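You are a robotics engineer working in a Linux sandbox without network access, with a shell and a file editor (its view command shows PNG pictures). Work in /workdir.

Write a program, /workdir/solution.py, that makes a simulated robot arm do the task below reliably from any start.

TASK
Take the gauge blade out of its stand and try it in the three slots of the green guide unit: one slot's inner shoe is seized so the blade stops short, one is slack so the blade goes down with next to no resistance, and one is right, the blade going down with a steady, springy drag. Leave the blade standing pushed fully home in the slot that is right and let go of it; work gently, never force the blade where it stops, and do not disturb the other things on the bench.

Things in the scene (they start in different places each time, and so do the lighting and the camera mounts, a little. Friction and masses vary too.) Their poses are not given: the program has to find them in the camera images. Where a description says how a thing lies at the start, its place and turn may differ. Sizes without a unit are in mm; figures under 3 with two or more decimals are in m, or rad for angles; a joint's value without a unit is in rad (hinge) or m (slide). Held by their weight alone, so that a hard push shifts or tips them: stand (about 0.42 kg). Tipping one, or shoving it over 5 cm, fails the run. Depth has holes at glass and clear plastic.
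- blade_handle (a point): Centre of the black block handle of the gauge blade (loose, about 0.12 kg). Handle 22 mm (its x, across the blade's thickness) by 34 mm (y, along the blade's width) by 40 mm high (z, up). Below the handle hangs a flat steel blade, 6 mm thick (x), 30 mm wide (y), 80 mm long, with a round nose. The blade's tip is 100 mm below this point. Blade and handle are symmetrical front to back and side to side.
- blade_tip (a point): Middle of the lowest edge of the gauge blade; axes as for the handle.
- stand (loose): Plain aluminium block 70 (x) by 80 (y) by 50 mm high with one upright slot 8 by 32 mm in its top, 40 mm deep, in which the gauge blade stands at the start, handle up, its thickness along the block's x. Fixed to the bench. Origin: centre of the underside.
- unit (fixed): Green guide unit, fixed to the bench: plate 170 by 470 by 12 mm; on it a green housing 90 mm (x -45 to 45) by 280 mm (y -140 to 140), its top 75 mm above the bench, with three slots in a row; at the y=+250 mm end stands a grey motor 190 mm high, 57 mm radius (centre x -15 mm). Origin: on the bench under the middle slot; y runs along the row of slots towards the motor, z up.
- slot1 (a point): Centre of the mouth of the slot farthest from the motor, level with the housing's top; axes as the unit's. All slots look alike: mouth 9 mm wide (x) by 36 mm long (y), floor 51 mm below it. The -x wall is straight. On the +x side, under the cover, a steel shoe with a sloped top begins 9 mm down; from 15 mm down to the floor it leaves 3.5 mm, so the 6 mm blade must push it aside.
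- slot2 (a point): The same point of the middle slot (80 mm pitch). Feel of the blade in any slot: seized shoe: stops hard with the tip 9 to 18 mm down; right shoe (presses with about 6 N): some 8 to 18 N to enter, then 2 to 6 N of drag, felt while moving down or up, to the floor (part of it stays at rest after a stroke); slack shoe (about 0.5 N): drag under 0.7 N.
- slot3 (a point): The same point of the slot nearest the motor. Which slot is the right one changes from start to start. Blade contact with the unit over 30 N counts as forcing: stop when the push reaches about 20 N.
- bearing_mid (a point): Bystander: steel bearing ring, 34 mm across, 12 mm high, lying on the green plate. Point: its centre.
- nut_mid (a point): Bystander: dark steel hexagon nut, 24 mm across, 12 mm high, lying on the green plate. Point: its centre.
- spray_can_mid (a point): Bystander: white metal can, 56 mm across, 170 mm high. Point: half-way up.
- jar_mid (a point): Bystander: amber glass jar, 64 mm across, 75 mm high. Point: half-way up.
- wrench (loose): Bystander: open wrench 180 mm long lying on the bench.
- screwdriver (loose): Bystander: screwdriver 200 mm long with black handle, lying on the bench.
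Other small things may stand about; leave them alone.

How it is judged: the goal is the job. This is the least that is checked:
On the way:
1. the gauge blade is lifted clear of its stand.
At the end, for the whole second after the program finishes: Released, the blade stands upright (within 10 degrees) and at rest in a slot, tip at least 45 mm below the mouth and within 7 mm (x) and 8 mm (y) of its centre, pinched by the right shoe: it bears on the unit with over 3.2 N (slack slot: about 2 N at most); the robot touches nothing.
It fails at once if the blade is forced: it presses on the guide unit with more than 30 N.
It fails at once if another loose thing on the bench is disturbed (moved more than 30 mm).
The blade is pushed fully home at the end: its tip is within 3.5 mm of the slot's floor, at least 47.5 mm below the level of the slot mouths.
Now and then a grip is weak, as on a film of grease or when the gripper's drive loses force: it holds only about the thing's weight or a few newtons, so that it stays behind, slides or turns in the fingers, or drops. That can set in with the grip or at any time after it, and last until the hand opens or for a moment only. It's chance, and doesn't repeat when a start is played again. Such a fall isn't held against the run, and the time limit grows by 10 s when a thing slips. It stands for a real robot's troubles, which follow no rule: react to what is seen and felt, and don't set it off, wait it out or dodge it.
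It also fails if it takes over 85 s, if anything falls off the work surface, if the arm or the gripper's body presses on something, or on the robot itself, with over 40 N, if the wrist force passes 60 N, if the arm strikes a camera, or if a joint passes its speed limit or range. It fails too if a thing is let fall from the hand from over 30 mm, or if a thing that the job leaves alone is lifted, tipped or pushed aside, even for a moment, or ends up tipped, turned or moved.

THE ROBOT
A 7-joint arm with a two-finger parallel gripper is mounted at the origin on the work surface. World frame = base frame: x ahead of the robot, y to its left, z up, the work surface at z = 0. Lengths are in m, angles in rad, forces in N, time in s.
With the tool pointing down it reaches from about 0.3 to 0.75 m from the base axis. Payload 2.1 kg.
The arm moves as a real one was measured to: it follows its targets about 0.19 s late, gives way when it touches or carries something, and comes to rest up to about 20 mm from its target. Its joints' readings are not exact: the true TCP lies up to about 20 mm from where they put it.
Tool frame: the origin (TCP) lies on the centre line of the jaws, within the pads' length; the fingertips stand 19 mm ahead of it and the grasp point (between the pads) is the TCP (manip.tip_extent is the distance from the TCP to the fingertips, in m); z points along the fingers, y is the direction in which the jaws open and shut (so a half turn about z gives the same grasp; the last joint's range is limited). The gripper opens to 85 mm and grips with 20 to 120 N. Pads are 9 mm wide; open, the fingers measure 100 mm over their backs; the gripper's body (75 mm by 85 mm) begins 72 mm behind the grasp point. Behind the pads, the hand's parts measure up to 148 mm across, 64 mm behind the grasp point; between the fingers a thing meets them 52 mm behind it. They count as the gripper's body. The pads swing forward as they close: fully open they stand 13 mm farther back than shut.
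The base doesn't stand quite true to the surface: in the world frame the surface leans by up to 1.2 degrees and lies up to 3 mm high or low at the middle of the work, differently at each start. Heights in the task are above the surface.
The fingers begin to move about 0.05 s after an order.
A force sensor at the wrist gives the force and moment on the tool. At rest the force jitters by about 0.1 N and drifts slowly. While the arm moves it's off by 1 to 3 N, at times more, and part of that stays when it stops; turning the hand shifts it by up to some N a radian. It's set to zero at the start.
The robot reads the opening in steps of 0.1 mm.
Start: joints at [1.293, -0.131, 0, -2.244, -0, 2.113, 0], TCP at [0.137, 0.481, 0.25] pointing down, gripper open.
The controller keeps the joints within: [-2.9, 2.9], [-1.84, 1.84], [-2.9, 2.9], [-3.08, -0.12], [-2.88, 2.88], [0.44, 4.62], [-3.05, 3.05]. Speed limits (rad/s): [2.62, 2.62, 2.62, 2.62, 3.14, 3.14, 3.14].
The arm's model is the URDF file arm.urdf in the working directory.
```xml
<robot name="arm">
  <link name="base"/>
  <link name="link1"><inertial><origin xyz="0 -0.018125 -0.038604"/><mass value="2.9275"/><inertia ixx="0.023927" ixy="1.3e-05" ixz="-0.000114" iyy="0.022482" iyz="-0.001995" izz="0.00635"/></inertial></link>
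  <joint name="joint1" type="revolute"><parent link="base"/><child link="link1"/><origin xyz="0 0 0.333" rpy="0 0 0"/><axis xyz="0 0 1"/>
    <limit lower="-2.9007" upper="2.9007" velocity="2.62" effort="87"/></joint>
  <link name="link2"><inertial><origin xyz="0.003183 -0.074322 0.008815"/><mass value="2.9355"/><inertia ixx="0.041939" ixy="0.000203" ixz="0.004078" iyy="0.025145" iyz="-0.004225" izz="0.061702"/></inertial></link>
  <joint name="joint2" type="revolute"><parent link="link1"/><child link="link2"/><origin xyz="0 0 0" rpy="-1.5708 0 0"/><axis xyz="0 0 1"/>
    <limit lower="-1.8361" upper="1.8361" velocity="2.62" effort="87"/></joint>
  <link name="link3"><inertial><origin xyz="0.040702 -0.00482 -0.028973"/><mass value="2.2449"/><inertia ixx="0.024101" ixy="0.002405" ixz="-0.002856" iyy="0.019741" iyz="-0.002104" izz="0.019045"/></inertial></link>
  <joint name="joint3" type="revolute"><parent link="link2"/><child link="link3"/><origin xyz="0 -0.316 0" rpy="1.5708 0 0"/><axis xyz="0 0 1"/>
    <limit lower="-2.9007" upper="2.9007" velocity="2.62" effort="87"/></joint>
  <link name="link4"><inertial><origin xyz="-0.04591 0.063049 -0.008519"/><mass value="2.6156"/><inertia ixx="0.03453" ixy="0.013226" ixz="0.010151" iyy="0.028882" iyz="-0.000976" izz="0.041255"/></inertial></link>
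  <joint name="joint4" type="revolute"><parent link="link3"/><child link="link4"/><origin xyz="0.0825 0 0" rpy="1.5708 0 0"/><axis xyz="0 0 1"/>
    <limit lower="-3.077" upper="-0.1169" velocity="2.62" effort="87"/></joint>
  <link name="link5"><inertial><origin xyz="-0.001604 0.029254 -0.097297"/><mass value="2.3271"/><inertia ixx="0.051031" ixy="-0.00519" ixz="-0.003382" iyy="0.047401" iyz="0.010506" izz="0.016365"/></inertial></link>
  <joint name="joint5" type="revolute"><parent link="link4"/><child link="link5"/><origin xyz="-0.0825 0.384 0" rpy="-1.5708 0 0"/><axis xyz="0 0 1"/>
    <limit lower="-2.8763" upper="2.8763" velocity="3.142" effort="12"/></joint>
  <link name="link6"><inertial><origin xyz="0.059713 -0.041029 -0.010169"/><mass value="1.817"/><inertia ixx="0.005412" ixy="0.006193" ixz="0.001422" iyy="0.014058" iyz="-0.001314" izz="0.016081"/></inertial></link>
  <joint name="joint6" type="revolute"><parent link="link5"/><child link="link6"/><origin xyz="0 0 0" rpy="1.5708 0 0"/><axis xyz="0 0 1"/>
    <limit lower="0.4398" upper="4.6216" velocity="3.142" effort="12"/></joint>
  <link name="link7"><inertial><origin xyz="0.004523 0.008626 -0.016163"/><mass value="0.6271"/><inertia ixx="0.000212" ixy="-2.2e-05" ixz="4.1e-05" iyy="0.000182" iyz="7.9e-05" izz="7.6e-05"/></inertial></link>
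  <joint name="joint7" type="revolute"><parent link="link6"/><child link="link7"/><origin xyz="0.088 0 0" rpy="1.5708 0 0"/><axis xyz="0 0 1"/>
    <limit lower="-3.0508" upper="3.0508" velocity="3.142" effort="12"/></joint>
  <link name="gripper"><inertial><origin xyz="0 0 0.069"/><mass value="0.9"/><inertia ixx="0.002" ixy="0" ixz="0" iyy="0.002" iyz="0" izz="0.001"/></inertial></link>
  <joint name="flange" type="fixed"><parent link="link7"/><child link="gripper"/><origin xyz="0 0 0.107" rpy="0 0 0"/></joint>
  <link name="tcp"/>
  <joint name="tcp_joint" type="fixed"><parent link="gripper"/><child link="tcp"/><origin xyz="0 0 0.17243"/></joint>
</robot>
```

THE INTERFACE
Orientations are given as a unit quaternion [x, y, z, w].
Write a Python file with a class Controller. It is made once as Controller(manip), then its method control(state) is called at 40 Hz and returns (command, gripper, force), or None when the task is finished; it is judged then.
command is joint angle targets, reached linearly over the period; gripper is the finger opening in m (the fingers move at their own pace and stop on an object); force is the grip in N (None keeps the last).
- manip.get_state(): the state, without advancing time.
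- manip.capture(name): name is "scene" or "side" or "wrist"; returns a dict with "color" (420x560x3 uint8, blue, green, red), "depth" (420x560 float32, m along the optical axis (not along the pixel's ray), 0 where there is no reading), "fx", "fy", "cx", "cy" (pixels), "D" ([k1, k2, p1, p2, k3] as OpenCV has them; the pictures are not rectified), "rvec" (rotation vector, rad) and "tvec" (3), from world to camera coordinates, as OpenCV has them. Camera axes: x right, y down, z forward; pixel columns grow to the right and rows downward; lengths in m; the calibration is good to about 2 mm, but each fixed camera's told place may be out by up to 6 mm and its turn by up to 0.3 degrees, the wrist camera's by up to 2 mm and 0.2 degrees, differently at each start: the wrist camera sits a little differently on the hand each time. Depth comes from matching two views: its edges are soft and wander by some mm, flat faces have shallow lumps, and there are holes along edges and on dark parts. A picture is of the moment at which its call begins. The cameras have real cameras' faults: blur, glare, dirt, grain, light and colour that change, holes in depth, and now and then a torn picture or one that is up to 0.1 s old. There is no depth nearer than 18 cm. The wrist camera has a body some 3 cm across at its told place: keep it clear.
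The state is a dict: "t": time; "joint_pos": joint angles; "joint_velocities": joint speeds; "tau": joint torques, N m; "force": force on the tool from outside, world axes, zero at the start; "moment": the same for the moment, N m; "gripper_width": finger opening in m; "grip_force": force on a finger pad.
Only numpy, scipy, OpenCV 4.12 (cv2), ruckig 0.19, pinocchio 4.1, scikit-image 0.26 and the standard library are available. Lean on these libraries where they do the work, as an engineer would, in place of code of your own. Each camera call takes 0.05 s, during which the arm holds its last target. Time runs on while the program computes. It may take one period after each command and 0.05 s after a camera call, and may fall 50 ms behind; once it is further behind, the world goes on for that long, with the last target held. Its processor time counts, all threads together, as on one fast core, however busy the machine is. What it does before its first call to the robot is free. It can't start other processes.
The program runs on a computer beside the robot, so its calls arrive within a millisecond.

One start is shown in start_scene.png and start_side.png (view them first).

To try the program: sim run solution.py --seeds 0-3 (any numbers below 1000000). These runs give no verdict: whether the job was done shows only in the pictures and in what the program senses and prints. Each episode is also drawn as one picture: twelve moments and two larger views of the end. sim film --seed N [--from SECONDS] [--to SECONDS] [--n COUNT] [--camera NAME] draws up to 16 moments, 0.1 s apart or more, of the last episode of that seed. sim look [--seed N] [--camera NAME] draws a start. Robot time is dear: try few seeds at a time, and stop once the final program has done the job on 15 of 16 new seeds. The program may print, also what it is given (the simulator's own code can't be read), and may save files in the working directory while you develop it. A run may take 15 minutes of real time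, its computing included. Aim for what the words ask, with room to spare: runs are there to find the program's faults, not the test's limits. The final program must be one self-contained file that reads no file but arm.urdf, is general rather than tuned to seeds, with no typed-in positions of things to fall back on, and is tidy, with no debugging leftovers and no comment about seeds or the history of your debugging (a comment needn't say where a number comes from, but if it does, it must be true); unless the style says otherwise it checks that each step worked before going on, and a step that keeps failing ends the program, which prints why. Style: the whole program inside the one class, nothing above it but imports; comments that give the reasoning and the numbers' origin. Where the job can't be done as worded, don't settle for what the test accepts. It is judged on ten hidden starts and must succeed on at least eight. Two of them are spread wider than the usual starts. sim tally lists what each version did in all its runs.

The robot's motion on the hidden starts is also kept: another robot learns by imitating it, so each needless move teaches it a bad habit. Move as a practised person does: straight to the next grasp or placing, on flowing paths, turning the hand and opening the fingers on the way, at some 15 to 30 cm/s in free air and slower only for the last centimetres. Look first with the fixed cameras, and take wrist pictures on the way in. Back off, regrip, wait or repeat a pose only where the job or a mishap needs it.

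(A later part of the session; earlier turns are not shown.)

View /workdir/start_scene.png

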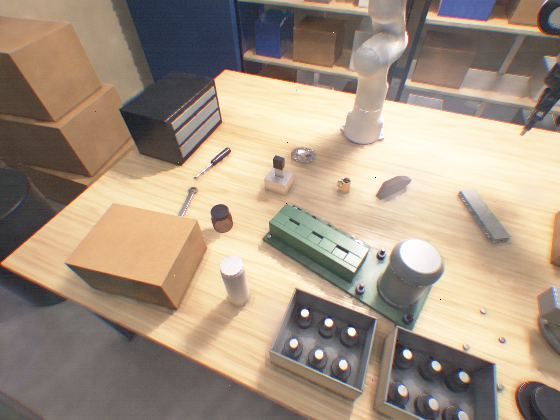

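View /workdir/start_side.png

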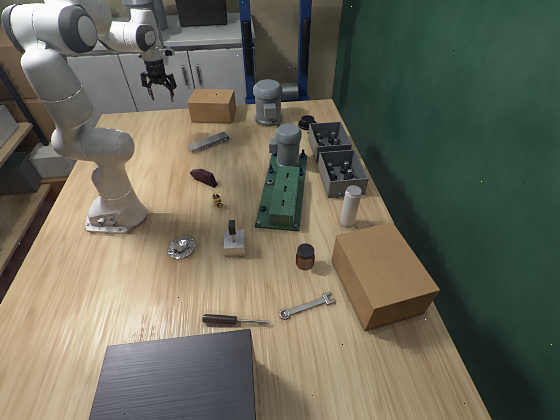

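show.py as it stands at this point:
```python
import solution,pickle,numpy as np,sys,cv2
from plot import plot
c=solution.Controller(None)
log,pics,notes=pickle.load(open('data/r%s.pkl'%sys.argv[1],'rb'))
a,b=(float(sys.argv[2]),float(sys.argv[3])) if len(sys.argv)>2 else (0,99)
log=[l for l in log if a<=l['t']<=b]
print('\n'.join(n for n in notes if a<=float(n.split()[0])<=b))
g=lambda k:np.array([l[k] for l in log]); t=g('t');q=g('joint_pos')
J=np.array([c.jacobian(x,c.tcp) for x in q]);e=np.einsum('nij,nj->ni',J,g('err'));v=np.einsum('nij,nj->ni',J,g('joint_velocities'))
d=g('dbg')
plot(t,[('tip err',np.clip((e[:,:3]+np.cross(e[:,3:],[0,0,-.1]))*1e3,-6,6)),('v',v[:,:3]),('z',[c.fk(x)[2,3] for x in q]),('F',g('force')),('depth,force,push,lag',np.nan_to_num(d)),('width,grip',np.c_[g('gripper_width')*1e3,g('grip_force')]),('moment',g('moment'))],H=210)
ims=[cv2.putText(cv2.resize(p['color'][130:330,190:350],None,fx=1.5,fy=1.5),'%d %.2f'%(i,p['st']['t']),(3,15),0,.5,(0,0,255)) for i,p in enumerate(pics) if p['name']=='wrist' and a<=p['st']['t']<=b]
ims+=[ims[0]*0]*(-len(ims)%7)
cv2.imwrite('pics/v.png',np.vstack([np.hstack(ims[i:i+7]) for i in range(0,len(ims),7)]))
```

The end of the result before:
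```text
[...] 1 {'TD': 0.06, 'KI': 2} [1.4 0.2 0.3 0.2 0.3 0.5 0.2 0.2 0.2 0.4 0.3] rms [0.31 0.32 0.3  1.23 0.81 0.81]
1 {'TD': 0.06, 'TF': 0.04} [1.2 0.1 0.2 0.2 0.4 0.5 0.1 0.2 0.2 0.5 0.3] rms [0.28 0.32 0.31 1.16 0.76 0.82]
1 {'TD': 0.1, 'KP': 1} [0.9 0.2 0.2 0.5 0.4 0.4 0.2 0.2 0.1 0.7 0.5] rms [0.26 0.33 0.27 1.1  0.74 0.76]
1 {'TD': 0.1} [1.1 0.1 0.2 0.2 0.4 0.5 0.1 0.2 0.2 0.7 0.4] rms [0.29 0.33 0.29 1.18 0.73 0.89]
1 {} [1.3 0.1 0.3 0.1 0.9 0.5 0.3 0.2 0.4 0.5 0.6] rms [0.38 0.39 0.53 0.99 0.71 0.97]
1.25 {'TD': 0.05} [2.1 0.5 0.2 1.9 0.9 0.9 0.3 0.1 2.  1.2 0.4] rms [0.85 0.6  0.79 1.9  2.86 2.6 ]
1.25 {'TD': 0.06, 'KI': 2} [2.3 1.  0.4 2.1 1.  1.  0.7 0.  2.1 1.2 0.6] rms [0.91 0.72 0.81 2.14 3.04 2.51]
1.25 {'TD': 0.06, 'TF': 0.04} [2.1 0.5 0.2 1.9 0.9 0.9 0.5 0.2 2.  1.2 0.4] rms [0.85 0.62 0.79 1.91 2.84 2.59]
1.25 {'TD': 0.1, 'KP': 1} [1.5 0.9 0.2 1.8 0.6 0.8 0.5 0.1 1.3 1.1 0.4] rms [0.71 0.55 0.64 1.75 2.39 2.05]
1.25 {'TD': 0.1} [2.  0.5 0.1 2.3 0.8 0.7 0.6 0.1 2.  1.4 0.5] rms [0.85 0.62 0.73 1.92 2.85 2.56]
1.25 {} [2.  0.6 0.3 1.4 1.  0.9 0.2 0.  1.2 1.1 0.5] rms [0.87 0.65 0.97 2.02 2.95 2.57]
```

```bash
cd /workdir; cat > solution.py <<'E'
from collections import deque

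import cv2
import numpy as np
import pinocchio as pin
from ruckig import InputParameter, Ruckig, Trajectory
from scipy.optimize import least_squares


class Controller:
    JOINT_K = np.array([40., 30, 50, 25, 35, 25, 10])
    JOINT_D = np.array([4., 6, 5, 5, 3, 2, 1])
    FLANGE_K = np.array([400.] * 3 + [15.] * 3)
    FLANGE_D = np.array([37.] * 3 + [2.] * 3)
    FRICTION = np.array([.85, 1., .7, .9, .7, .77, .44])
    LEAD = 0.09
    SLOT_Y = {"slot 1": -.08, "slot 2": 0., "slot 3": .08}
    UNIT_TOP = np.array([[0, 0, .045, .14]] + [[0, y, .0045, .018] for y in SLOT_Y.values()])
    STAND_TOP = np.array([[0, 0, .035, .04]])
    UNIT_HEIGHT, STAND_HEIGHT = .075, .05
    STAND_DEPTH, SHOE_DEPTH, FLOOR_DEPTH = .04, .014, .051
    BLADE_HEIGHT = .12
    GRASP = pin.SE3(np.array([[0., 1, 0], [1, 0, 0], [0, 0, -1]]), np.array([0, 0, .1]))

    class Failure(Exception):
        """The job cannot go on."""

    class Dropped(Exception):
        """The blade has left the fingers."""

    def __init__(self, manip):
        cv2.setNumThreads(1)
        self.manip = manip
        self.model = pin.buildModelFromUrdf("arm.urdf")
        self.data = self.model.createData()
        self.tcp = self.model.getFrameId("tcp")
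        self.flange = self.model.getFrameId("gripper")
        self.rays = {}
        self.strokes = []
        self.planned = deque(maxlen=12)
        self.forces = deque(maxlen=12)
        self.sightings = deque(maxlen=3)
        self.trim = np.zeros(7)
        self.push = np.zeros(3)
        self.creep = np.zeros(3)
        self.touching = self.holding = False
        self.opening, self.grip = .05, 50.
        self.place, self.seat = "stand", self.STAND_DEPTH
        self.held = self.GRASP
        self.feels = {}
        self.push_limit = 19.
        self.job = self.work()

    def control(self, state):
        self.state = state
        self.forces.append(state["force"])
        try:
            if np.linalg.norm(state["force"]) > 28:
                raise self.Failure("the hand has run into something")
            if self.holding and state["gripper_width"] < .015:
                self.holding = False
                ahead = self.job.throw(self.Dropped())
            else:
                ahead = next(self.job)
        except StopIteration:
            return None
        except self.Failure as why:
            print("Stopped:", why)
            return None
        return self.servo(ahead or 0.), self.opening, self.grip

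    def note(self, *a):
        pass

    # ---- the job
    def work(self):
        self.survey()
        self.q_ref = self.state["joint_pos"].copy()
        self.goal = self.pose(self.hand())
        self.t_last = self.state["t"]
        self.planned.append(np.r_[self.t_last, self.q_ref, np.zeros(7)])
        reach = self.reach_stand
        for _ in range(5):
            try:
                yield from reach()
                yield from self.close()
                yield from self.gauge()
                if (yield from self.release()):
                    print("The blade stands home in", self.place, self.feels)
                    return
            except self.Dropped:
                print("The blade has left the fingers.")
                self.note("dropped")
                self.halt()
            reach = self.reach_again
        raise self.Failure("the blade keeps getting away")

    def reach_stand(self):
        self.choose_turn()
        above = self.aim(.1)
        start, way = self.goal[:2], above[:2] - self.goal[:2]
        share = np.clip(-start @ way / (way @ way), 0, 1)
        via = self.goal + share * (above - self.goal)
        if np.hypot(*via[:2]) < .29:
            via[:2] *= .34 / np.hypot(*via[:2])
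            self.move(via, .3)
            yield from self.arrive(.12)
        self.move(above, .3)
        coarse = self.stand.translation.copy()
        yield from self.approach(.1, .01, .15, .002, .11)
        self.unit.translation += self.stand.translation - coarse
        yield from self.arrive(.04)
        self.move(self.aim(-self.seat), .11)
        yield from self.arrive(.003)

    def reach_again(self):
        self.held, self.opening = self.GRASP, .05
        self.touching = False
        for _ in range(3):
            self.move(self.aim(.07), .2)
            yield from self.arrive(.003)
            pic = yield from self.picture()
            self.see_place(pic)
            top = self.see_handle(pic)
            if top is not None:
                break
        else:
            raise self.Failure("the blade is not in its place")
        lean = top[:2]
        self.seat = self.BLADE_HEIGHT - np.linalg.norm(top)
        self.opening = min(.05 + abs(lean[0]), .085)
        self.move(self.aim(.02, lean / 2), .15)
        yield from self.arrive(.02)
        self.move(self.aim(-self.seat, lean / 2), .1)
        yield from self.arrive(.01)
        self.move(self.aim(-self.seat), .05)
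        yield from self.arrive(.002)

    def close(self):
        self.opening, self.touching = 0., True
        self.held = self.GRASP
        end = self.state["t"] + 1.
        while self.state["gripper_width"] > .0235 and self.state["t"] < end:
            yield
        yield from self.wait(.075)
        if not .017 < self.state["gripper_width"] < .0235:
            raise self.Dropped
        self.holding = True
        self.sightings.clear()
        self.gripped = None
        for _ in range(4):
            yield from self.watch()
            if self.sightings:
                self.gripped = self.sightings[-1]
                return
        raise self.Failure("the blade cannot be seen in the hand")

    def regrip(self):
        print("The blade slips in the fingers: gripping it again in", self.place)
        self.note("regrip")
        self.halt()
        yield from self.watch()
        if self.depth(self.hand(self.goal)) < self.seat:
            self.move(self.aim(.001 - self.seat), .06)
        yield from self.arrive(.001)
        self.holding, self.opening = False, .034
        yield from self.wait(.2)
        self.held, self.touching = self.GRASP, False
        self.move(self.aim(-self.seat), .08)
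        yield from self.arrive(.002)
        yield from self.close()

    def gauge(self):
        for _ in range(10):
            if self.slipped() or not (yield from self.lift()):
                yield from self.regrip()
                continue
            yield from self.carry(self.next_slot())
            feel = yield from self.probe()
            if feel:
                self.feels[self.place] = feel
            if feel == "right":
                return
        raise self.Failure(f"the tries keep failing; felt so far: {self.feels}")

    def next_slot(self):
        if len(self.feels) == 3 and "right" not in self.feels.values():
            if self.push_limit > 20:
                raise self.Failure(f"no slot feels right: {self.feels}")
            self.push_limit = 21.
            feels = list(self.feels.values())
            self.feels = {s: f for s, f in self.feels.items() if feels.count(f) == 1}
        left = [s for s in self.SLOT_Y if self.feels.get(s) == "right"] or \
               [s for s in self.SLOT_Y if s not in self.feels]
        return min(left, key=lambda s: np.linalg.norm(self.mouth(s).translation - self.goal[:3]))

    def lift(self):
        self.move(self.aim(.05 if self.place == "stand" else .02), .15)
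        end = self.state["t"] + 3
        while self.state["t"] < end:
            yield from self.watch()
            if self.slipped():
                return False
            if self.depth() < self.seat - .005:
                self.touching = False
            if self.depth() < .004:
                return True
        raise self.Failure("the blade does not come out")

    def carry(self, slot):
        start = self.mouth().translation
        first = self.place == "stand"
        self.place, self.seat = slot, self.SHOE_DEPTH
        if first:
            self.choose_turn()
        height = .02
        if first:
            height = max(self.highest(start[:2], self.mouth().translation[:2]) - self.UNIT_HEIGHT, 0) + .03
        if height > .04:
            rise = self.goal.copy()
            rise[2] = self.aim(height)[2]
            self.move(rise, .2)
            yield from self.arrive(.02)
        self.move(self.aim(height))
        yield from self.approach(height, .005, .1 if height > .04 else .05, .001, .04)

    def approach(self, height, gate, speed, tolerance, begin):
        misses = 0
        end = self.state["t"] + 7
        while self.state["t"] < end and misses < 8:
            left = np.linalg.norm(self.left()[:2])
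            if left > .13 and not self.holding:
                yield
                continue
            before = self.aim(height)
            pic = yield from self.watch()
            seen = left < .13 and self.see_place(pic)
            misses += left < .03 and not seen
            change = self.aim(height) - before
            self.note("look", seen, change * 1e3)
            self.move(self.aim(height), .15)
            left = np.linalg.norm(self.left()[:2])
            if seen and height > gate and left < begin:
                height = gate
                self.move(self.aim(height), speed)
            elif (seen and height == gate and np.hypot(*change[:2]) < tolerance and abs(change[2]) < .002
                  and left < 3 * tolerance and abs(self.left()[2]) < .06):
                return
            yield from self.wait(.05 if left < .13 else .1)
        raise self.Failure(f"no steady view of the {self.place}")

    def probe(self):
        yield from self.arrive(.008)
        axes = self.mouth().rotation
        up = axes[:, 2]
        zero = np.median(self.forces, axis=0)
        push = speed = peak = drag = 0.
        drags, recent, stalled = [], deque(maxlen=3), 0
        t = begun = looked = self.state["t"]
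        reach, side = self.held.translation[2], np.zeros(2)
        while True:
            dt, t = self.state["t"] - t, self.state["t"]
            depth = self.depth()
            felt = (self.state["force"] - zero) @ axes
            force = felt[2]
            recent.append(force)
            self.touching = depth > .004 or force > 4
            if depth < .024:
                peak = max(peak, np.median(recent))
            elif depth < .046:
                drags.append(force)
                drag = np.median(drags)
            limit = 8. if depth < .006 else self.push_limit if depth < .024 else drag + 8

            speed = min(speed + .15 * dt, .03 if depth < .044 else .02)
            self.creep = -speed * up
            self.goal[:3] += self.creep * dt
            lag = up @ (self.hand().translation - self.reference(t)[0][:3]) - speed * self.LEAD
            self.goal[:3] += up * (lag - np.clip(lag, -.003, .002))
            push += dt * 3 * max(limit + 1 - force, 0) * np.clip((lag - .001) / .001, 0, 1)
            push = np.clip(push, 0, max(force - 1, 0))
            self.push = -push * up
            if self.touching:
                give = np.clip(side + .002 * dt * (felt[:2] - np.clip(felt[:2], -.8, .8)), -.004, .004) - side
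                side += give
                self.goal[:3] += axes[:, :2] @ give
            self.dbg = (depth * 1e3, force, push, lag * 1e3)

            stalled = stalled + 1 if force > limit - 1 else 0
            springy = peak / 5 + drag / 1.5 > 2
            if stalled >= 5 or force > limit + 2 > 15:
                feel = None if depth < .006 else "seized" if depth < .024 else "right" if depth > .046 else None
                break
            if depth > .032 and not springy:
                feel = "slack"
                break
            if t > begun + 6 or depth > .062:
                feel = None
                break
            if t > looked + .3 and depth > .018:
                looked = t
                yield from self.watch()
                if self.held.translation[2] < reach - .005:
                    feel = None
                    break
            yield
        self.note("feel", feel, depth, peak, drag, side * 1e3, self.held.translation * 1e3)
        self.halt()
        yield from self.watch()
        self.seat = self.FLOOR_DEPTH if feel == "slack" else self.depth()
        return None if self.held.translation[2] < reach - .005 else feel

    def release(self):
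        self.holding, self.opening = False, .045
        yield from self.wait(.15)
        if self.state["gripper_width"] < .025:
            yield from self.wait(.3)
        self.touching, self.held = False, self.GRASP
        self.move(self.aim(.02), .2)
        yield from self.arrive(.01)
        for _ in range(4):
            pic = yield from self.picture()
            top = self.see_handle(pic) if self.see_place(pic) else None
            self.note("top", top)
            if top is not None and self.BLADE_HEIGHT - top[2] > self.FLOOR_DEPTH - .002:
                yield from self.arrive()
                return True
        return False

    # ---- places
    def mouth(self, place=None):
        place = place or self.place
        return self.stand if place == "stand" else self.unit * self.shift(-.001, self.SLOT_Y[place], 0)

    def choose_turn(self):
        def strain(turn):
            self.turn = turn
            x = self.aim(0.)
            return abs(np.arctan2(x[1], x[0]) - x[5] - 1.2)
        self.turn = min((self.shift(0, 0, 0, a) for a in (0, np.pi)), key=strain)

    def aim(self, height, aside=(0, 0)):
        return self.pose(self.mouth() * self.shift(*aside, height) * self.turn * self.held.inverse())

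    def depth(self, hand=None):
        hand = self.hand() if hand is None else hand
        return -self.mouth().actInv(hand * self.held.translation)[2]

    def slipped(self):
        moved = np.array(self.sightings) - self.gripped
        size = np.linalg.norm(moved * [1, 1, 1, .06], axis=1)
        return size[-1] > .007 or np.median(size) > .004

    def highest(self, a, b):
        xy, way = self.clutter[:, :2] - a, b - a
        off = np.linalg.norm(xy - np.outer(np.clip(xy @ way / (way @ way), 0, 1), way), axis=1)
        heights = np.sort(self.clutter[(off < .045) & (np.linalg.norm(xy, axis=1) > .04), 2])
        return heights[-10] if len(heights) >= 10 else 0.

    def wait(self, seconds):
        end = self.state["t"] + seconds - .001
        while self.state["t"] < end:
            yield

    def left(self):
        return self.goal - self.reference(self.state["t"])[0]

    def arrive(self, within=.0003):
        while np.linalg.norm(self.left()[:3]) > within:
            yield

    def picture(self):
        yield .025
        pic = self.manip.capture("wrist")
        pic["hand"] = self.hand()
        self.state = self.manip.get_state()
        return pic

    def watch(self):
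        pic = yield from self.picture()
        sighting = self.see_blade(pic) if self.holding else None
        if sighting is not None:
            self.sightings.append(sighting)
            x, y, z, swing = np.median(self.sightings, axis=0)
            if abs(sighting[2] - z) > .006:
                x, y, z, swing = sighting
            R = pin.exp3(np.array([0, swing, 0]))
            self.held = pin.SE3(R @ self.GRASP.rotation, np.array([x, y, z]))
            self.note("blade", sighting * 1e3)
        return pic

    # ---- motion
    @staticmethod
    def shift(x, y, z, yaw=0.):
        return pin.SE3(pin.exp3(np.array([0., 0., yaw])), np.array([x, y, z], float))

    def fk(self, q):
        pin.framesForwardKinematics(self.model, self.data, q)
        return self.data.oMf[self.tcp].copy()

    def jacobian(self, q, frame):
        return pin.computeFrameJacobian(self.model, self.data, q, frame, pin.LOCAL_WORLD_ALIGNED).copy()

    @staticmethod
    def tilt(normal):
        return pin.Quaternion.FromTwoVectors(np.array([0., 0., 1.]), np.asarray(normal, float)).matrix()

    def hand(self, pose=None):
        if pose is None:
            return self.fk(self.state["joint_pos"])
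        R = pin.exp3(np.r_[pose[3:5], 0]) @ pin.exp3(np.r_[0, 0, pose[5]])
        return pin.SE3(R * [1, -1, -1], pose[:3].copy())

    def pose(self, hand):
        p, tilt = hand.translation, self.tilt(-hand.rotation[:, 2])
        ahead, bearing = tilt.T @ hand.rotation[:, 0], np.arctan2(p[1], p[0])
        twist = (np.arctan2(ahead[1], ahead[0]) - bearing + np.pi) % (2 * np.pi) - np.pi
        return np.r_[p, pin.log3(tilt)[:2], bearing + twist]

    def add_stroke(self, step, speed, accel, initial=0.):
        size = max(np.linalg.norm(step[:3]), .2 * np.linalg.norm(step[3:]), 1e-5)
        order = InputParameter(1)
        order.current_velocity = [initial]
        order.target_position = [1.]
        order.max_velocity = [speed / size]
        order.max_acceleration = [accel / size]
        order.max_jerk = [5 * accel / size]
        profile = Trajectory(1)
        Ruckig(1).calculate(order, profile)
        self.strokes.append((self.state["t"] + self.LEAD, step, profile))
        self.goal = self.goal + step

    def move(self, goal, speed=.28):
        self.add_stroke(goal - self.goal, speed, .7)

    def halt(self):
        probing = self.creep.any()
        self.creep, self.push = np.zeros(3), np.zeros(3)
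        self.goal, velocity, _ = self.reference(self.state["t"] + self.LEAD)
        self.strokes = []
        if probing:
            up = self.mouth().rotation[:, 2]
            self.goal[:3] += up * max(up @ (self.hand().translation - self.goal[:3]), 0)
        elif np.abs(velocity).max() > .01:
            self.add_stroke(.16 * velocity, .4, 2., 1 / .16)

    def reference(self, t):
        x, v, a = self.goal.copy(), np.r_[self.creep, 0, 0, 0], np.zeros(6)
        for start, step, profile in self.strokes:
            if t < start + profile.duration:
                (s,), (ds,), (dds,) = profile.at_time(max(t - start, 0))
                x += (s - 1) * step
                v += ds * step
                a += dds * step
        return x, v, a

    def servo(self, ahead):
        t = self.state["t"]
        dt, self.t_last = min(t - self.t_last, .1), t
        self.strokes = [s for s in self.strokes if t < s[0] + s[2].duration]
        x, v, a = self.reference(t + self.LEAD + ahead)
        wanted = self.hand(x)
        for _ in range(2):
            hand, J_tcp = self.fk(self.q_ref), self.jacobian(self.q_ref, self.tcp)
            inverse = np.linalg.inv(np.vstack([J_tcp, np.eye(7)[2]]))[:, :6]
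            self.q_ref = self.q_ref + inverse @ np.r_[x[:3] - hand.translation,
                                                      pin.log3(wanted.rotation @ hand.rotation.T)]
        dq, ddq = inverse @ v, inverse @ a
        self.planned.append(np.r_[t + self.LEAD + ahead, self.q_ref, dq])
        times, *columns = np.array(self.planned).T
        due = np.array([np.interp(t, times, column) for column in columns])
        error, rate = due[:7] - self.state["joint_pos"], due[7:] - self.state["joint_velocities"]
        self.error = error
        J = self.jacobian(self.q_ref, self.flange)
        K = np.diag(self.JOINT_K) + J.T * self.FLANGE_K @ J
        D = np.diag(self.JOINT_D) + J.T * self.FLANGE_D @ J
        if not self.touching:
            self.trim += 3 * dt * K @ np.clip(error, -.004, .004)
        inertial = (pin.rnea(self.model, self.data, self.q_ref, dq, ddq)
                    - pin.computeGeneralizedGravity(self.model, self.data, self.q_ref))
        friction = .9 * self.FRICTION * np.tanh((dq + 6 * error) / .008)
        torque = inertial + .1 * ddq + D @ dq + friction + self.trim + J_tcp[:3].T @ self.push
        return self.q_ref + .8 * error + .07 * rate + np.linalg.solve(K, torque)

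    # ---- vision
    @staticmethod
    def lens(pic):
        return np.array([[pic["fx"], 0, pic["cx"]], [0, pic["fy"], pic["cy"]], [0, 0, 1]]), pic["D"]

    @staticmethod
    def camera(pic):
        return pin.SE3(cv2.Rodrigues(pic["rvec"])[0], np.asarray(pic["tvec"], float)).inverse()

    def points(self, pic, frame):
        if pic["fx"] not in self.rays:
            rows, cols = pic["depth"].shape
            uv = np.dstack(np.meshgrid(np.arange(cols), np.arange(rows))).astype(np.float32)
            xy = cv2.undistortPoints(uv.reshape(-1, 1, 2), *self.lens(pic)).reshape(rows, cols, 2)
            self.rays[pic["fx"]] = np.dstack([xy, np.ones((rows, cols), np.float32)])
        depth = cv2.medianBlur(pic["depth"], 3)
        depth[depth == 0] = np.nan
        return cv2.transform(self.rays[pic["fx"]] * cv2.merge([depth] * 3),
                             frame.actInv(self.camera(pic)).homogeneous[:3])

    @staticmethod
    def plane(P, bands):
        A = np.c_[P[:, :2], np.ones(len(P))]
        c = np.array([0, 0, np.median(P[:, 2])])
        for band in bands:
            near = np.abs(P[:, 2] - A @ c) < band
            c = np.linalg.lstsq(A[near], P[near, 2], rcond=None)[0]
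        return c

    @staticmethod
    def blobs(P, cell=.006):
        i, j = ((P[:, :2] + 1) / cell).astype(int).T
        grid = np.zeros((int(2 / cell) + 1,) * 2, np.uint8)
        grid[i, j] = 1
        label = cv2.connectedComponents(grid)[1][i, j]
        return [P[label == k] for k in np.flatnonzero(np.bincount(label) >= 12)]

    @staticmethod
    def box(P):
        angles = np.radians(np.arange(180.))
        ways = np.stack([np.cos(angles), np.sin(angles)])
        low, high = np.percentile(P[::1 + len(P) // 800, :2] @ ways, [1.5, 98.5], axis=0)
        size = high - low
        k = np.argmin(size[:90] * size[90:])
        pair = [k, k + 90] if size[k] < size[k + 90] else [k + 90, k]
        return ways[:, pair] @ (low + high)[pair] / 2, angles[pair[0]], size[pair]

    def bench_cloud(self):
        clouds, planes = [], []
        for name in ("scene", "side"):
            P = self.points(self.manip.capture(name), pin.SE3.Identity()).reshape(-1, 3)
            r = np.hypot(P[:, 0], P[:, 1])
            P = P[(r > .2) & (r < .95) & (P[:, 0] > 0) & (np.abs(P[:, 2] - .1) < .14)]
            c = self.plane(P[P[:, 2] < .03][::10], (.02, .01, .005, .003))
            P[:, 2] -= P[:, :2] @ c[:2] + c[2]
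            clouds.append(P[P[:, 2] > .008])
            planes.append(c)
        self.state = self.manip.get_state()
        return np.vstack(clouds), np.mean(planes, axis=0)

    def survey(self):
        for _ in range(4):
            self.clutter, c = self.bench_cloud()
            unit, stand = self.find_unit(self.clutter), self.find_stand(self.clutter)
            if unit and stand:
                lean = self.tilt([-c[0], -c[1], 1])
                self.unit, self.stand = (
                    pin.SE3(lean, np.r_[xy, c @ [*xy, 1] + height]) * self.shift(0, 0, 0, yaw)
                    for (xy, yaw), height in ((unit, self.UNIT_HEIGHT), (stand, self.STAND_HEIGHT)))
                return
        raise self.Failure(f"the fixed cameras do not show the {'stand' if unit else 'guide unit'}")

    def find_unit(self, P):
        for blob in self.blobs(P[np.abs(P[:, 2] - self.UNIT_HEIGHT) < .007]):
            if len(blob) < 300:
                continue
            xy, yaw, size = self.box(blob)
            if np.all(np.abs(size - [.09, .275]) < [.015, .03]):
                along, tall = .25 * np.array([-np.sin(yaw), np.cos(yaw)]), P[P[:, 2] > .16, :2] - xy
                ahead, behind = (np.sum(np.linalg.norm(tall - end, axis=1) < .06) for end in (along, -along))
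                return xy, yaw if ahead > behind else yaw - np.pi
        return None

    def find_stand(self, P):
        best, most = None, 50
        for blob in self.blobs(P[np.abs(P[:, 2] - .125) < .012]):
            xy, yaw, size = self.box(blob)
            away = np.linalg.norm(P[:, :2] - xy, axis=1)
            top = P[(away < .055) & (np.abs(P[:, 2] - self.STAND_HEIGHT) < .005)]
            if size[1] < .06 and len(top) > most and np.sum((away < .025) & (P[:, 2] > .145)) < 6:
                turn = self.box(top)[1]
                best, most = (xy, turn + np.round((yaw - turn) / (np.pi / 2)) * np.pi / 2), len(top)
        return best

    @staticmethod
    def outline_gap(x, y, rects):
        gap = None
        for cx, cy, half_x, half_y in rects:
            inside = np.maximum(np.abs(x - cx) - half_x, np.abs(y - cy) - half_y)
            gap = inside if gap is None else np.maximum(gap, -inside)
        return gap

    def see_place(self, pic):
        if self.place == "stand":
            face = self.fit_face(pic, self.stand, self.STAND_TOP, self.STAND_HEIGHT)
            self.stand = self.stand if face is None else face
        else:
            face = self.fit_face(pic, self.unit, self.UNIT_TOP, self.UNIT_HEIGHT)
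            self.unit = self.unit if face is None else face
        return face is not None

    def fit_face(self, pic, guess, rects, height):
        reach = .032
        P = self.points(pic, guess)
        bench = P[::7, ::7].reshape(-1, 3)
        bench = bench[(np.abs(bench[:, 2] + height) < .035) & (np.hypot(bench[:, 0], bench[:, 1]) < .3)]
        if len(bench) < 300:
            return None
        c = self.plane(bench, (.015, .006, .003, .002))
        x, y, z = cv2.split(P)
        h = z - np.float32(c[0]) * x - np.float32(c[1]) * y - np.float32(c[2] + height)
        near = (np.abs(x) < rects[0, 2] + reach) & (np.abs(y) < rects[0, 3] + reach)
        top = near & (np.abs(h) < .007)
        if top.sum() < 150:
            return None
        level = np.median(h[top])
        h -= level

        def grow(mask, n):
            return cv2.dilate(mask.astype(np.uint8), np.ones((n, n), np.uint8)) > 0

        hidden = grow(~grow(np.isfinite(h), 5), 5) | (h > .004)
        edge = near & (np.abs(h) < .003) & grow(~(h > -.003), 3) & grow(h < -.006, 7) & ~grow(hidden, 9)
        x, y = x[edge].astype(float), y[edge].astype(float)
        if len(x) < 80:
            return None
        gx, gy = np.mgrid[-reach:reach + 1e-4:.004, -reach:reach + 1e-4:.004].reshape(2, -1, 1)
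        few = slice(None, None, 1 + len(x) // 120)
        k = np.minimum(np.abs(self.outline_gap(x[few] - gx, y[few] - gy, rects)), .005).sum(1).argmin()

        def gaps(p):
            u, v, cos, sin = x - p[0], y - p[1], np.cos(p[2]), np.sin(p[2])
            return self.outline_gap(cos * u + sin * v, cos * v - sin * u, rects) + .0009

        fit = least_squares(gaps, [gx[k, 0], gy[k, 0], 0], loss="soft_l1", f_scale=.0007,
                            x_scale=[1, 1, 20], max_nfev=15, ftol=1e-4)
        self.note("fit", len(x), np.mean(np.abs(fit.fun) < .0015))
        if np.mean(np.abs(fit.fun) < .0015) < .7:
            return None
        dx, dy, turn = fit.x
        centre = np.array([dx, dy, c @ [dx, dy, 1] + height + level])
        return guess * pin.SE3(self.tilt([-c[0], -c[1], 1]), centre) * self.shift(0, 0, 0, turn)

    def see_blade(self, pic):
        x, y, z = cv2.split(self.points(pic, pic["hand"]))
        surface = pic["hand"].actInv(self.mouth().translation)[2] - .006 if self.depth(pic["hand"]) > -.01 else .1
        near = (np.abs(y) < .007) & (np.abs(x) < .06) & (z > .022) & (z < min(surface, .1))
        x, y, z = x[near], y[near], z[near]
        if len(x) < 40:
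            return None
        swings = np.radians(np.arange(-25, 25.1))
        across = np.outer(np.cos(swings), x) - np.outer(np.sin(swings), z)
        middle = np.median(across, axis=1)[:, None]
        on = np.abs(across - middle) < .0008
        on = on[on.sum(1).argmax()]
        if on.sum() < 30:
            return None
        slope, offset = np.polyfit(z[on], x[on], 1)
        swing, side = np.arctan(slope), np.median(y[on])
        if np.ptp(z[on]) < .035:
            swing = self.sightings[-1][3] if self.sightings else 0.
        along, inward = np.array([np.sin(swing), 0, np.cos(swing)]), np.array([np.cos(swing), 0, -np.sin(swing)])
        edge = np.array([x[on].mean(), side, z[on].mean()])
        edge -= along * (along @ edge)
        steps = np.arange(-.015, .07, .0005)
        to_camera = self.camera(pic).actInv(pic["hand"])
        ends = []
        for aside in (-.008, -.007, .007, .008):
            line = (edge - .002 * inward + [0, aside, 0] + np.outer(steps, along)) @ to_camera.rotation.T \
                + to_camera.translation
            u, v = cv2.projectPoints(line, np.zeros(3), np.zeros(3), *self.lens(pic))[0][:, 0].T
            seen = pic["depth"][np.clip(np.round(v), 0, 419).astype(int), np.clip(np.round(u), 0, 559).astype(int)]
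            solid = seen < line[:, 2] + .008
            ends.append(steps[np.cumsum(solid - .5).argmax()])
        tip = edge + .015 * inward + (np.median(ends) + .08) * along
        return np.r_[tip, swing]

    def see_handle(self, pic):
        P = self.points(pic, self.mouth()).reshape(-1, 3)
        P = P[(np.hypot(P[:, 0], P[:, 1]) < .05) & (P[:, 2] > .055) & (P[:, 2] < .125)]
        P = P[P[:, 2] < self.mouth().actInv(pic["hand"].translation)[2] - .03]
        if len(P) < 200:
            return None
        return np.median(P[P[:, 2] > np.percentile(P[:, 2], 90) - .005], axis=0)
E
sed -i 's/c.fk(x)\[2,3\]/c.fk(x).translation[2]/' show.py
cat > tb.py <<'E'
import solution,pickle,numpy as np,sys,time
np.set_printoptions(precision=1,suppress=True,linewidth=200)
c=solution.Controller(None)
log,pics,notes=pickle.load(open('data/r7.pkl','rb'))
class M:
    def capture(s,n): return pics[n=='side']
    def get_state(s): return pics[0]['st']
c.manip=M();c.survey()
for i,p in enumerate(pics):
    if i<2: continue
    c.state=p['st'];p['hand']=c.hand();c.place='stand' if i<12 else 'slot 1' if i<20 else 'slot 2' if i<26 else 'slot 3'
    t=time.time();ok=c.see_place(p);t1=time.time();b=c.see_blade(p) if 8<i<31 else c.see_handle(p)
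    print(i,ok,None if b is None else b*1e3,round(t1-t,3),round(time.time()-t1,3))
E
OMP_NUM_THREADS=1 python tb.py
```

```text
2 True [ 1.7 -2.8 79.8] 0.079 0.008
3 True [ 0.  -1.3 79.8] 0.015 0.008
4 True [-0.1 -1.3 79.8] 0.014 0.008
5 True [-0.2 -1.3 79.7] 0.014 0.008
6 True [ 0.  -1.5 79.7] 0.015 0.008
7 True [ 0.1 -1.3 79.7] 0.015 0.008
8 True [-0.6 -1.3 79.8] 0.015 0.008
9 True [-0.9  0.7 98.3  0. ] 0.019 0.007
10 True [-1.   0.6 96.5  1.7] 0.017 0.006
11 True [-1.   0.5 96.5  0.9] 0.014 0.007
12 True [-1.2  0.6 97.2 -1.1] 0.021 0.007
13 True [-1.2  0.8 97.  -3.1] 0.017 0.017
14 True [ -1.    0.6 100.2  -4.1] 0.019 0.013
15 True [-1.1  0.7 97.5 -2.3] 0.018 0.007
16 True [-1.   0.8 98.5 -0.1] 0.015 0.007
17 True [-1.   0.5 98.7 -1. ] 0.016 0.007
18 True [-0.7  0.8 97.   3.5] 0.02 0.007
19 True [-1.1  0.6 96.7 -0.6] 0.021 0.006
20 True [-1.3  0.7 98.2 -5.3] 0.02 0.007
21 True [-1.2  0.6 96.5 -0.7] 0.021 0.007
22 True [-1.1  0.5 97.  -1.5] 0.016 0.007
23 True [-1.   0.8 95.5 -2.3] 0.016 0.006
24 True [-0.7  0.6 98.3  4.5] 0.02 0.007
25 True [-1.   0.7 98.3  1.3] 0.019 0.006
26 True [-0.7  0.8 95.8  8.2] 0.019 0.007
27 True [-0.9  0.9 97.8  0.3] 0.017 0.006
28 True [-1.1  0.6 97.  -2.5] 0.016 0.007
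29 True [-0.9  0.7 97.   1. ] 0.016 0.007
30 True [ -1.    0.7 149.5   0. ] 0.024 0.007
31 True [-0.2  0.1 68.8] 0.023 0.008
```

```bash
cd /workdir; python - <<'E'
s=open('solution.py').read()
def R(a,b):
    global s
    assert s.count(a)==1,a
    s=s.replace(a,b)
R("steps = np.arange(-.015, .07, .0005)","steps = np.arange(-.015, np.clip(surface - .008, .03, .07), .0005)")
R("(np.median(ends) + .08)","(np.median(ends) + .0825)")
R("""            x, y, z, swing = np.median(self.sightings, axis=0)
            if abs(sighting[2] - z) > .006:
                x, y, z, swing = sighting
            R = pin.exp3(np.array([0, swing, 0]))
            self.held = pin.SE3(R @ self.GRASP.rotation, np.array([x, y, z]))
""","""            x, y, z, swing = np.median(self.sightings, axis=0)
            if abs(sighting[2] - self.held.translation[2]) > .007:
                z = sighting[2]
            elif abs(z - self.held.translation[2]) < .0035:
                z = self.held.translation[2]
            R = pin.exp3(np.array([0, swing if abs(swing) > .015 else 0, 0]))
            self.held = pin.SE3(R @ self.GRASP.rotation, np.array([x, y, z]))
""")
R("""        self.gripped = None
""","")
R("""                self.gripped = self.sightings[-1]
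""","""                self.gripped = np.r_[self.sightings[-1][:2], self.GRASP.translation[2], 0]
""")
R("size[-1] > .007 or np.median(size) > .004","size[-1] > .008 or np.median(size) > .005")
open('solution.py','w').write(s)
E
OMP_NUM_THREADS=1 python tb.py | tail -3; cat solution.py wrap.txt > dev.py; sim run dev.py --seeds 4;  sim run dev.py --seeds 0-2; python show.py 8 >/dev/null
```

View /workdir/pics/p.png

```text
29 True [-0.9  0.7 99.5  1. ] 0.018 0.009
30 True [ -1.    0.7 101.    0. ] 0.028 0.008
31 True [-0.2  0.1 68.8] 0.03 0.01
seed 4: ran (13.12 s)
  peaks (forces smoothed over 0.04 s; joint_speed as a share of its limit): {'wrist_N': 11.4, 'joint_speed': 0.41}
  printed:
    The blade stands home in slot 1 {'slot 1': 'right'}
    saved r8
    10.75 feel right 0.04982 13.2 3.111 [-3.652 -0.185] [  0.69    0.303 106.03 ]
    11.72 top [-0.     0.001  0.069]
seed 4 drawn, picture: /workdir/pics/film_9_4.png
1 run
seed 0: stopped at 14.42 s: the program stopped with an error, or used up its computing time (14.42 s)
  peaks (forces smoothed over 0.04 s; joint_speed as a share of its limit): {'wrist_N': 13.37, 'joint_speed': 0.38}
  printed:
    Traceback (most recent call last):
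      File "/workdir/dev.py", line 701, in control
        n=len(os.listdir('data')); pickle.dump((s.log,s.pics,s.notes),open('data/r%d.pkl'%n,'wb')); print('saved r%d'%n)
                                   ~~~~~~~~~~~^^^^^^^^^^^^^^^^^^^^^^^^^^^^^^^^^^^^^^^^^^^^^^^^^^^^
    OSError: [Errno 27] File too large
    The blade stands home in slot 2 {'slot 1': 'slack', 'slot 2': 'right'}
seed 1: stopped at 12.52 s: the program stopped with an error, or used up its computing time (12.52 s)
  peaks (forces smoothed over 0.04 s; joint_speed as a share of its limit): {'wrist_N': 12.17, 'joint_speed': 0.39}
  printed:
    Traceback (most recent call last):
      File "/workdir/dev.py", line 701, in control
        n=len(os.listdir('data')); pickle.dump((s.log,s.pics,s.notes),open('data/r%d.pkl'%n,'wb')); print('saved r%d'%n)
                                   ~~~~~~~~~~~^^^^^^^^^^^^^^^^^^^^^^^^^^^^^^^^^^^^^^^^^^^^^^^^^^^^
    OSError: [Errno 27] File too large
    The blade stands home in slot 1 {'slot 1': 'right'}
seed 2: stopped at 19.85 s: the program stopped with an error, or used up its computing time (19.85 s)
  peaks (forces smoothed over 0.04 s; joint_speed as a share of its limit): {'wrist_N': 19.65, 'joint_speed': 0.37}
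  printed:
    Traceback (most recent call last):
      File "/workdir/dev.py", line 701, in control
        n=len(os.listdir('data')); pickle.dump((s.log,s.pics,s.notes),open('data/r%d.pkl'%n,'wb')); print('saved r%d'%n)
                                   ~~~~~~~~~~~^^^^^^^^^^^^^^^^^^^^^^^^^^^^^^^^^^^^^^^^^^^^^^^^^^^^
    OSError: [Errno 27] File too large
    The blade slips in the fingers: gripping it again in slot 2
    The blade slips in the fingers: gripping it again in slot 2
    The blade slips in the fingers: gripping it again in slot 2
    The blade slips in the fingers: gripping it again in slot 2
    The blade slips in the fingers: gripping it again in slot 2
    The blade slips in the fingers: gripping it again in slot 2
    The blade slips in the fingers: gripping it again in slot 2
    The blade slips in the fingers: gripping it again in slot 2
    Stopped: the tries keep failing; felt so far: {'slot 1': 'seized'}
seed 0 drawn, picture: /workdir/pics/film_12_0.png
seed 1 drawn, picture: /workdir/pics/film_12_1.png
seed 2 drawn, picture: /workdir/pics/film_12_2.png
3 run
```

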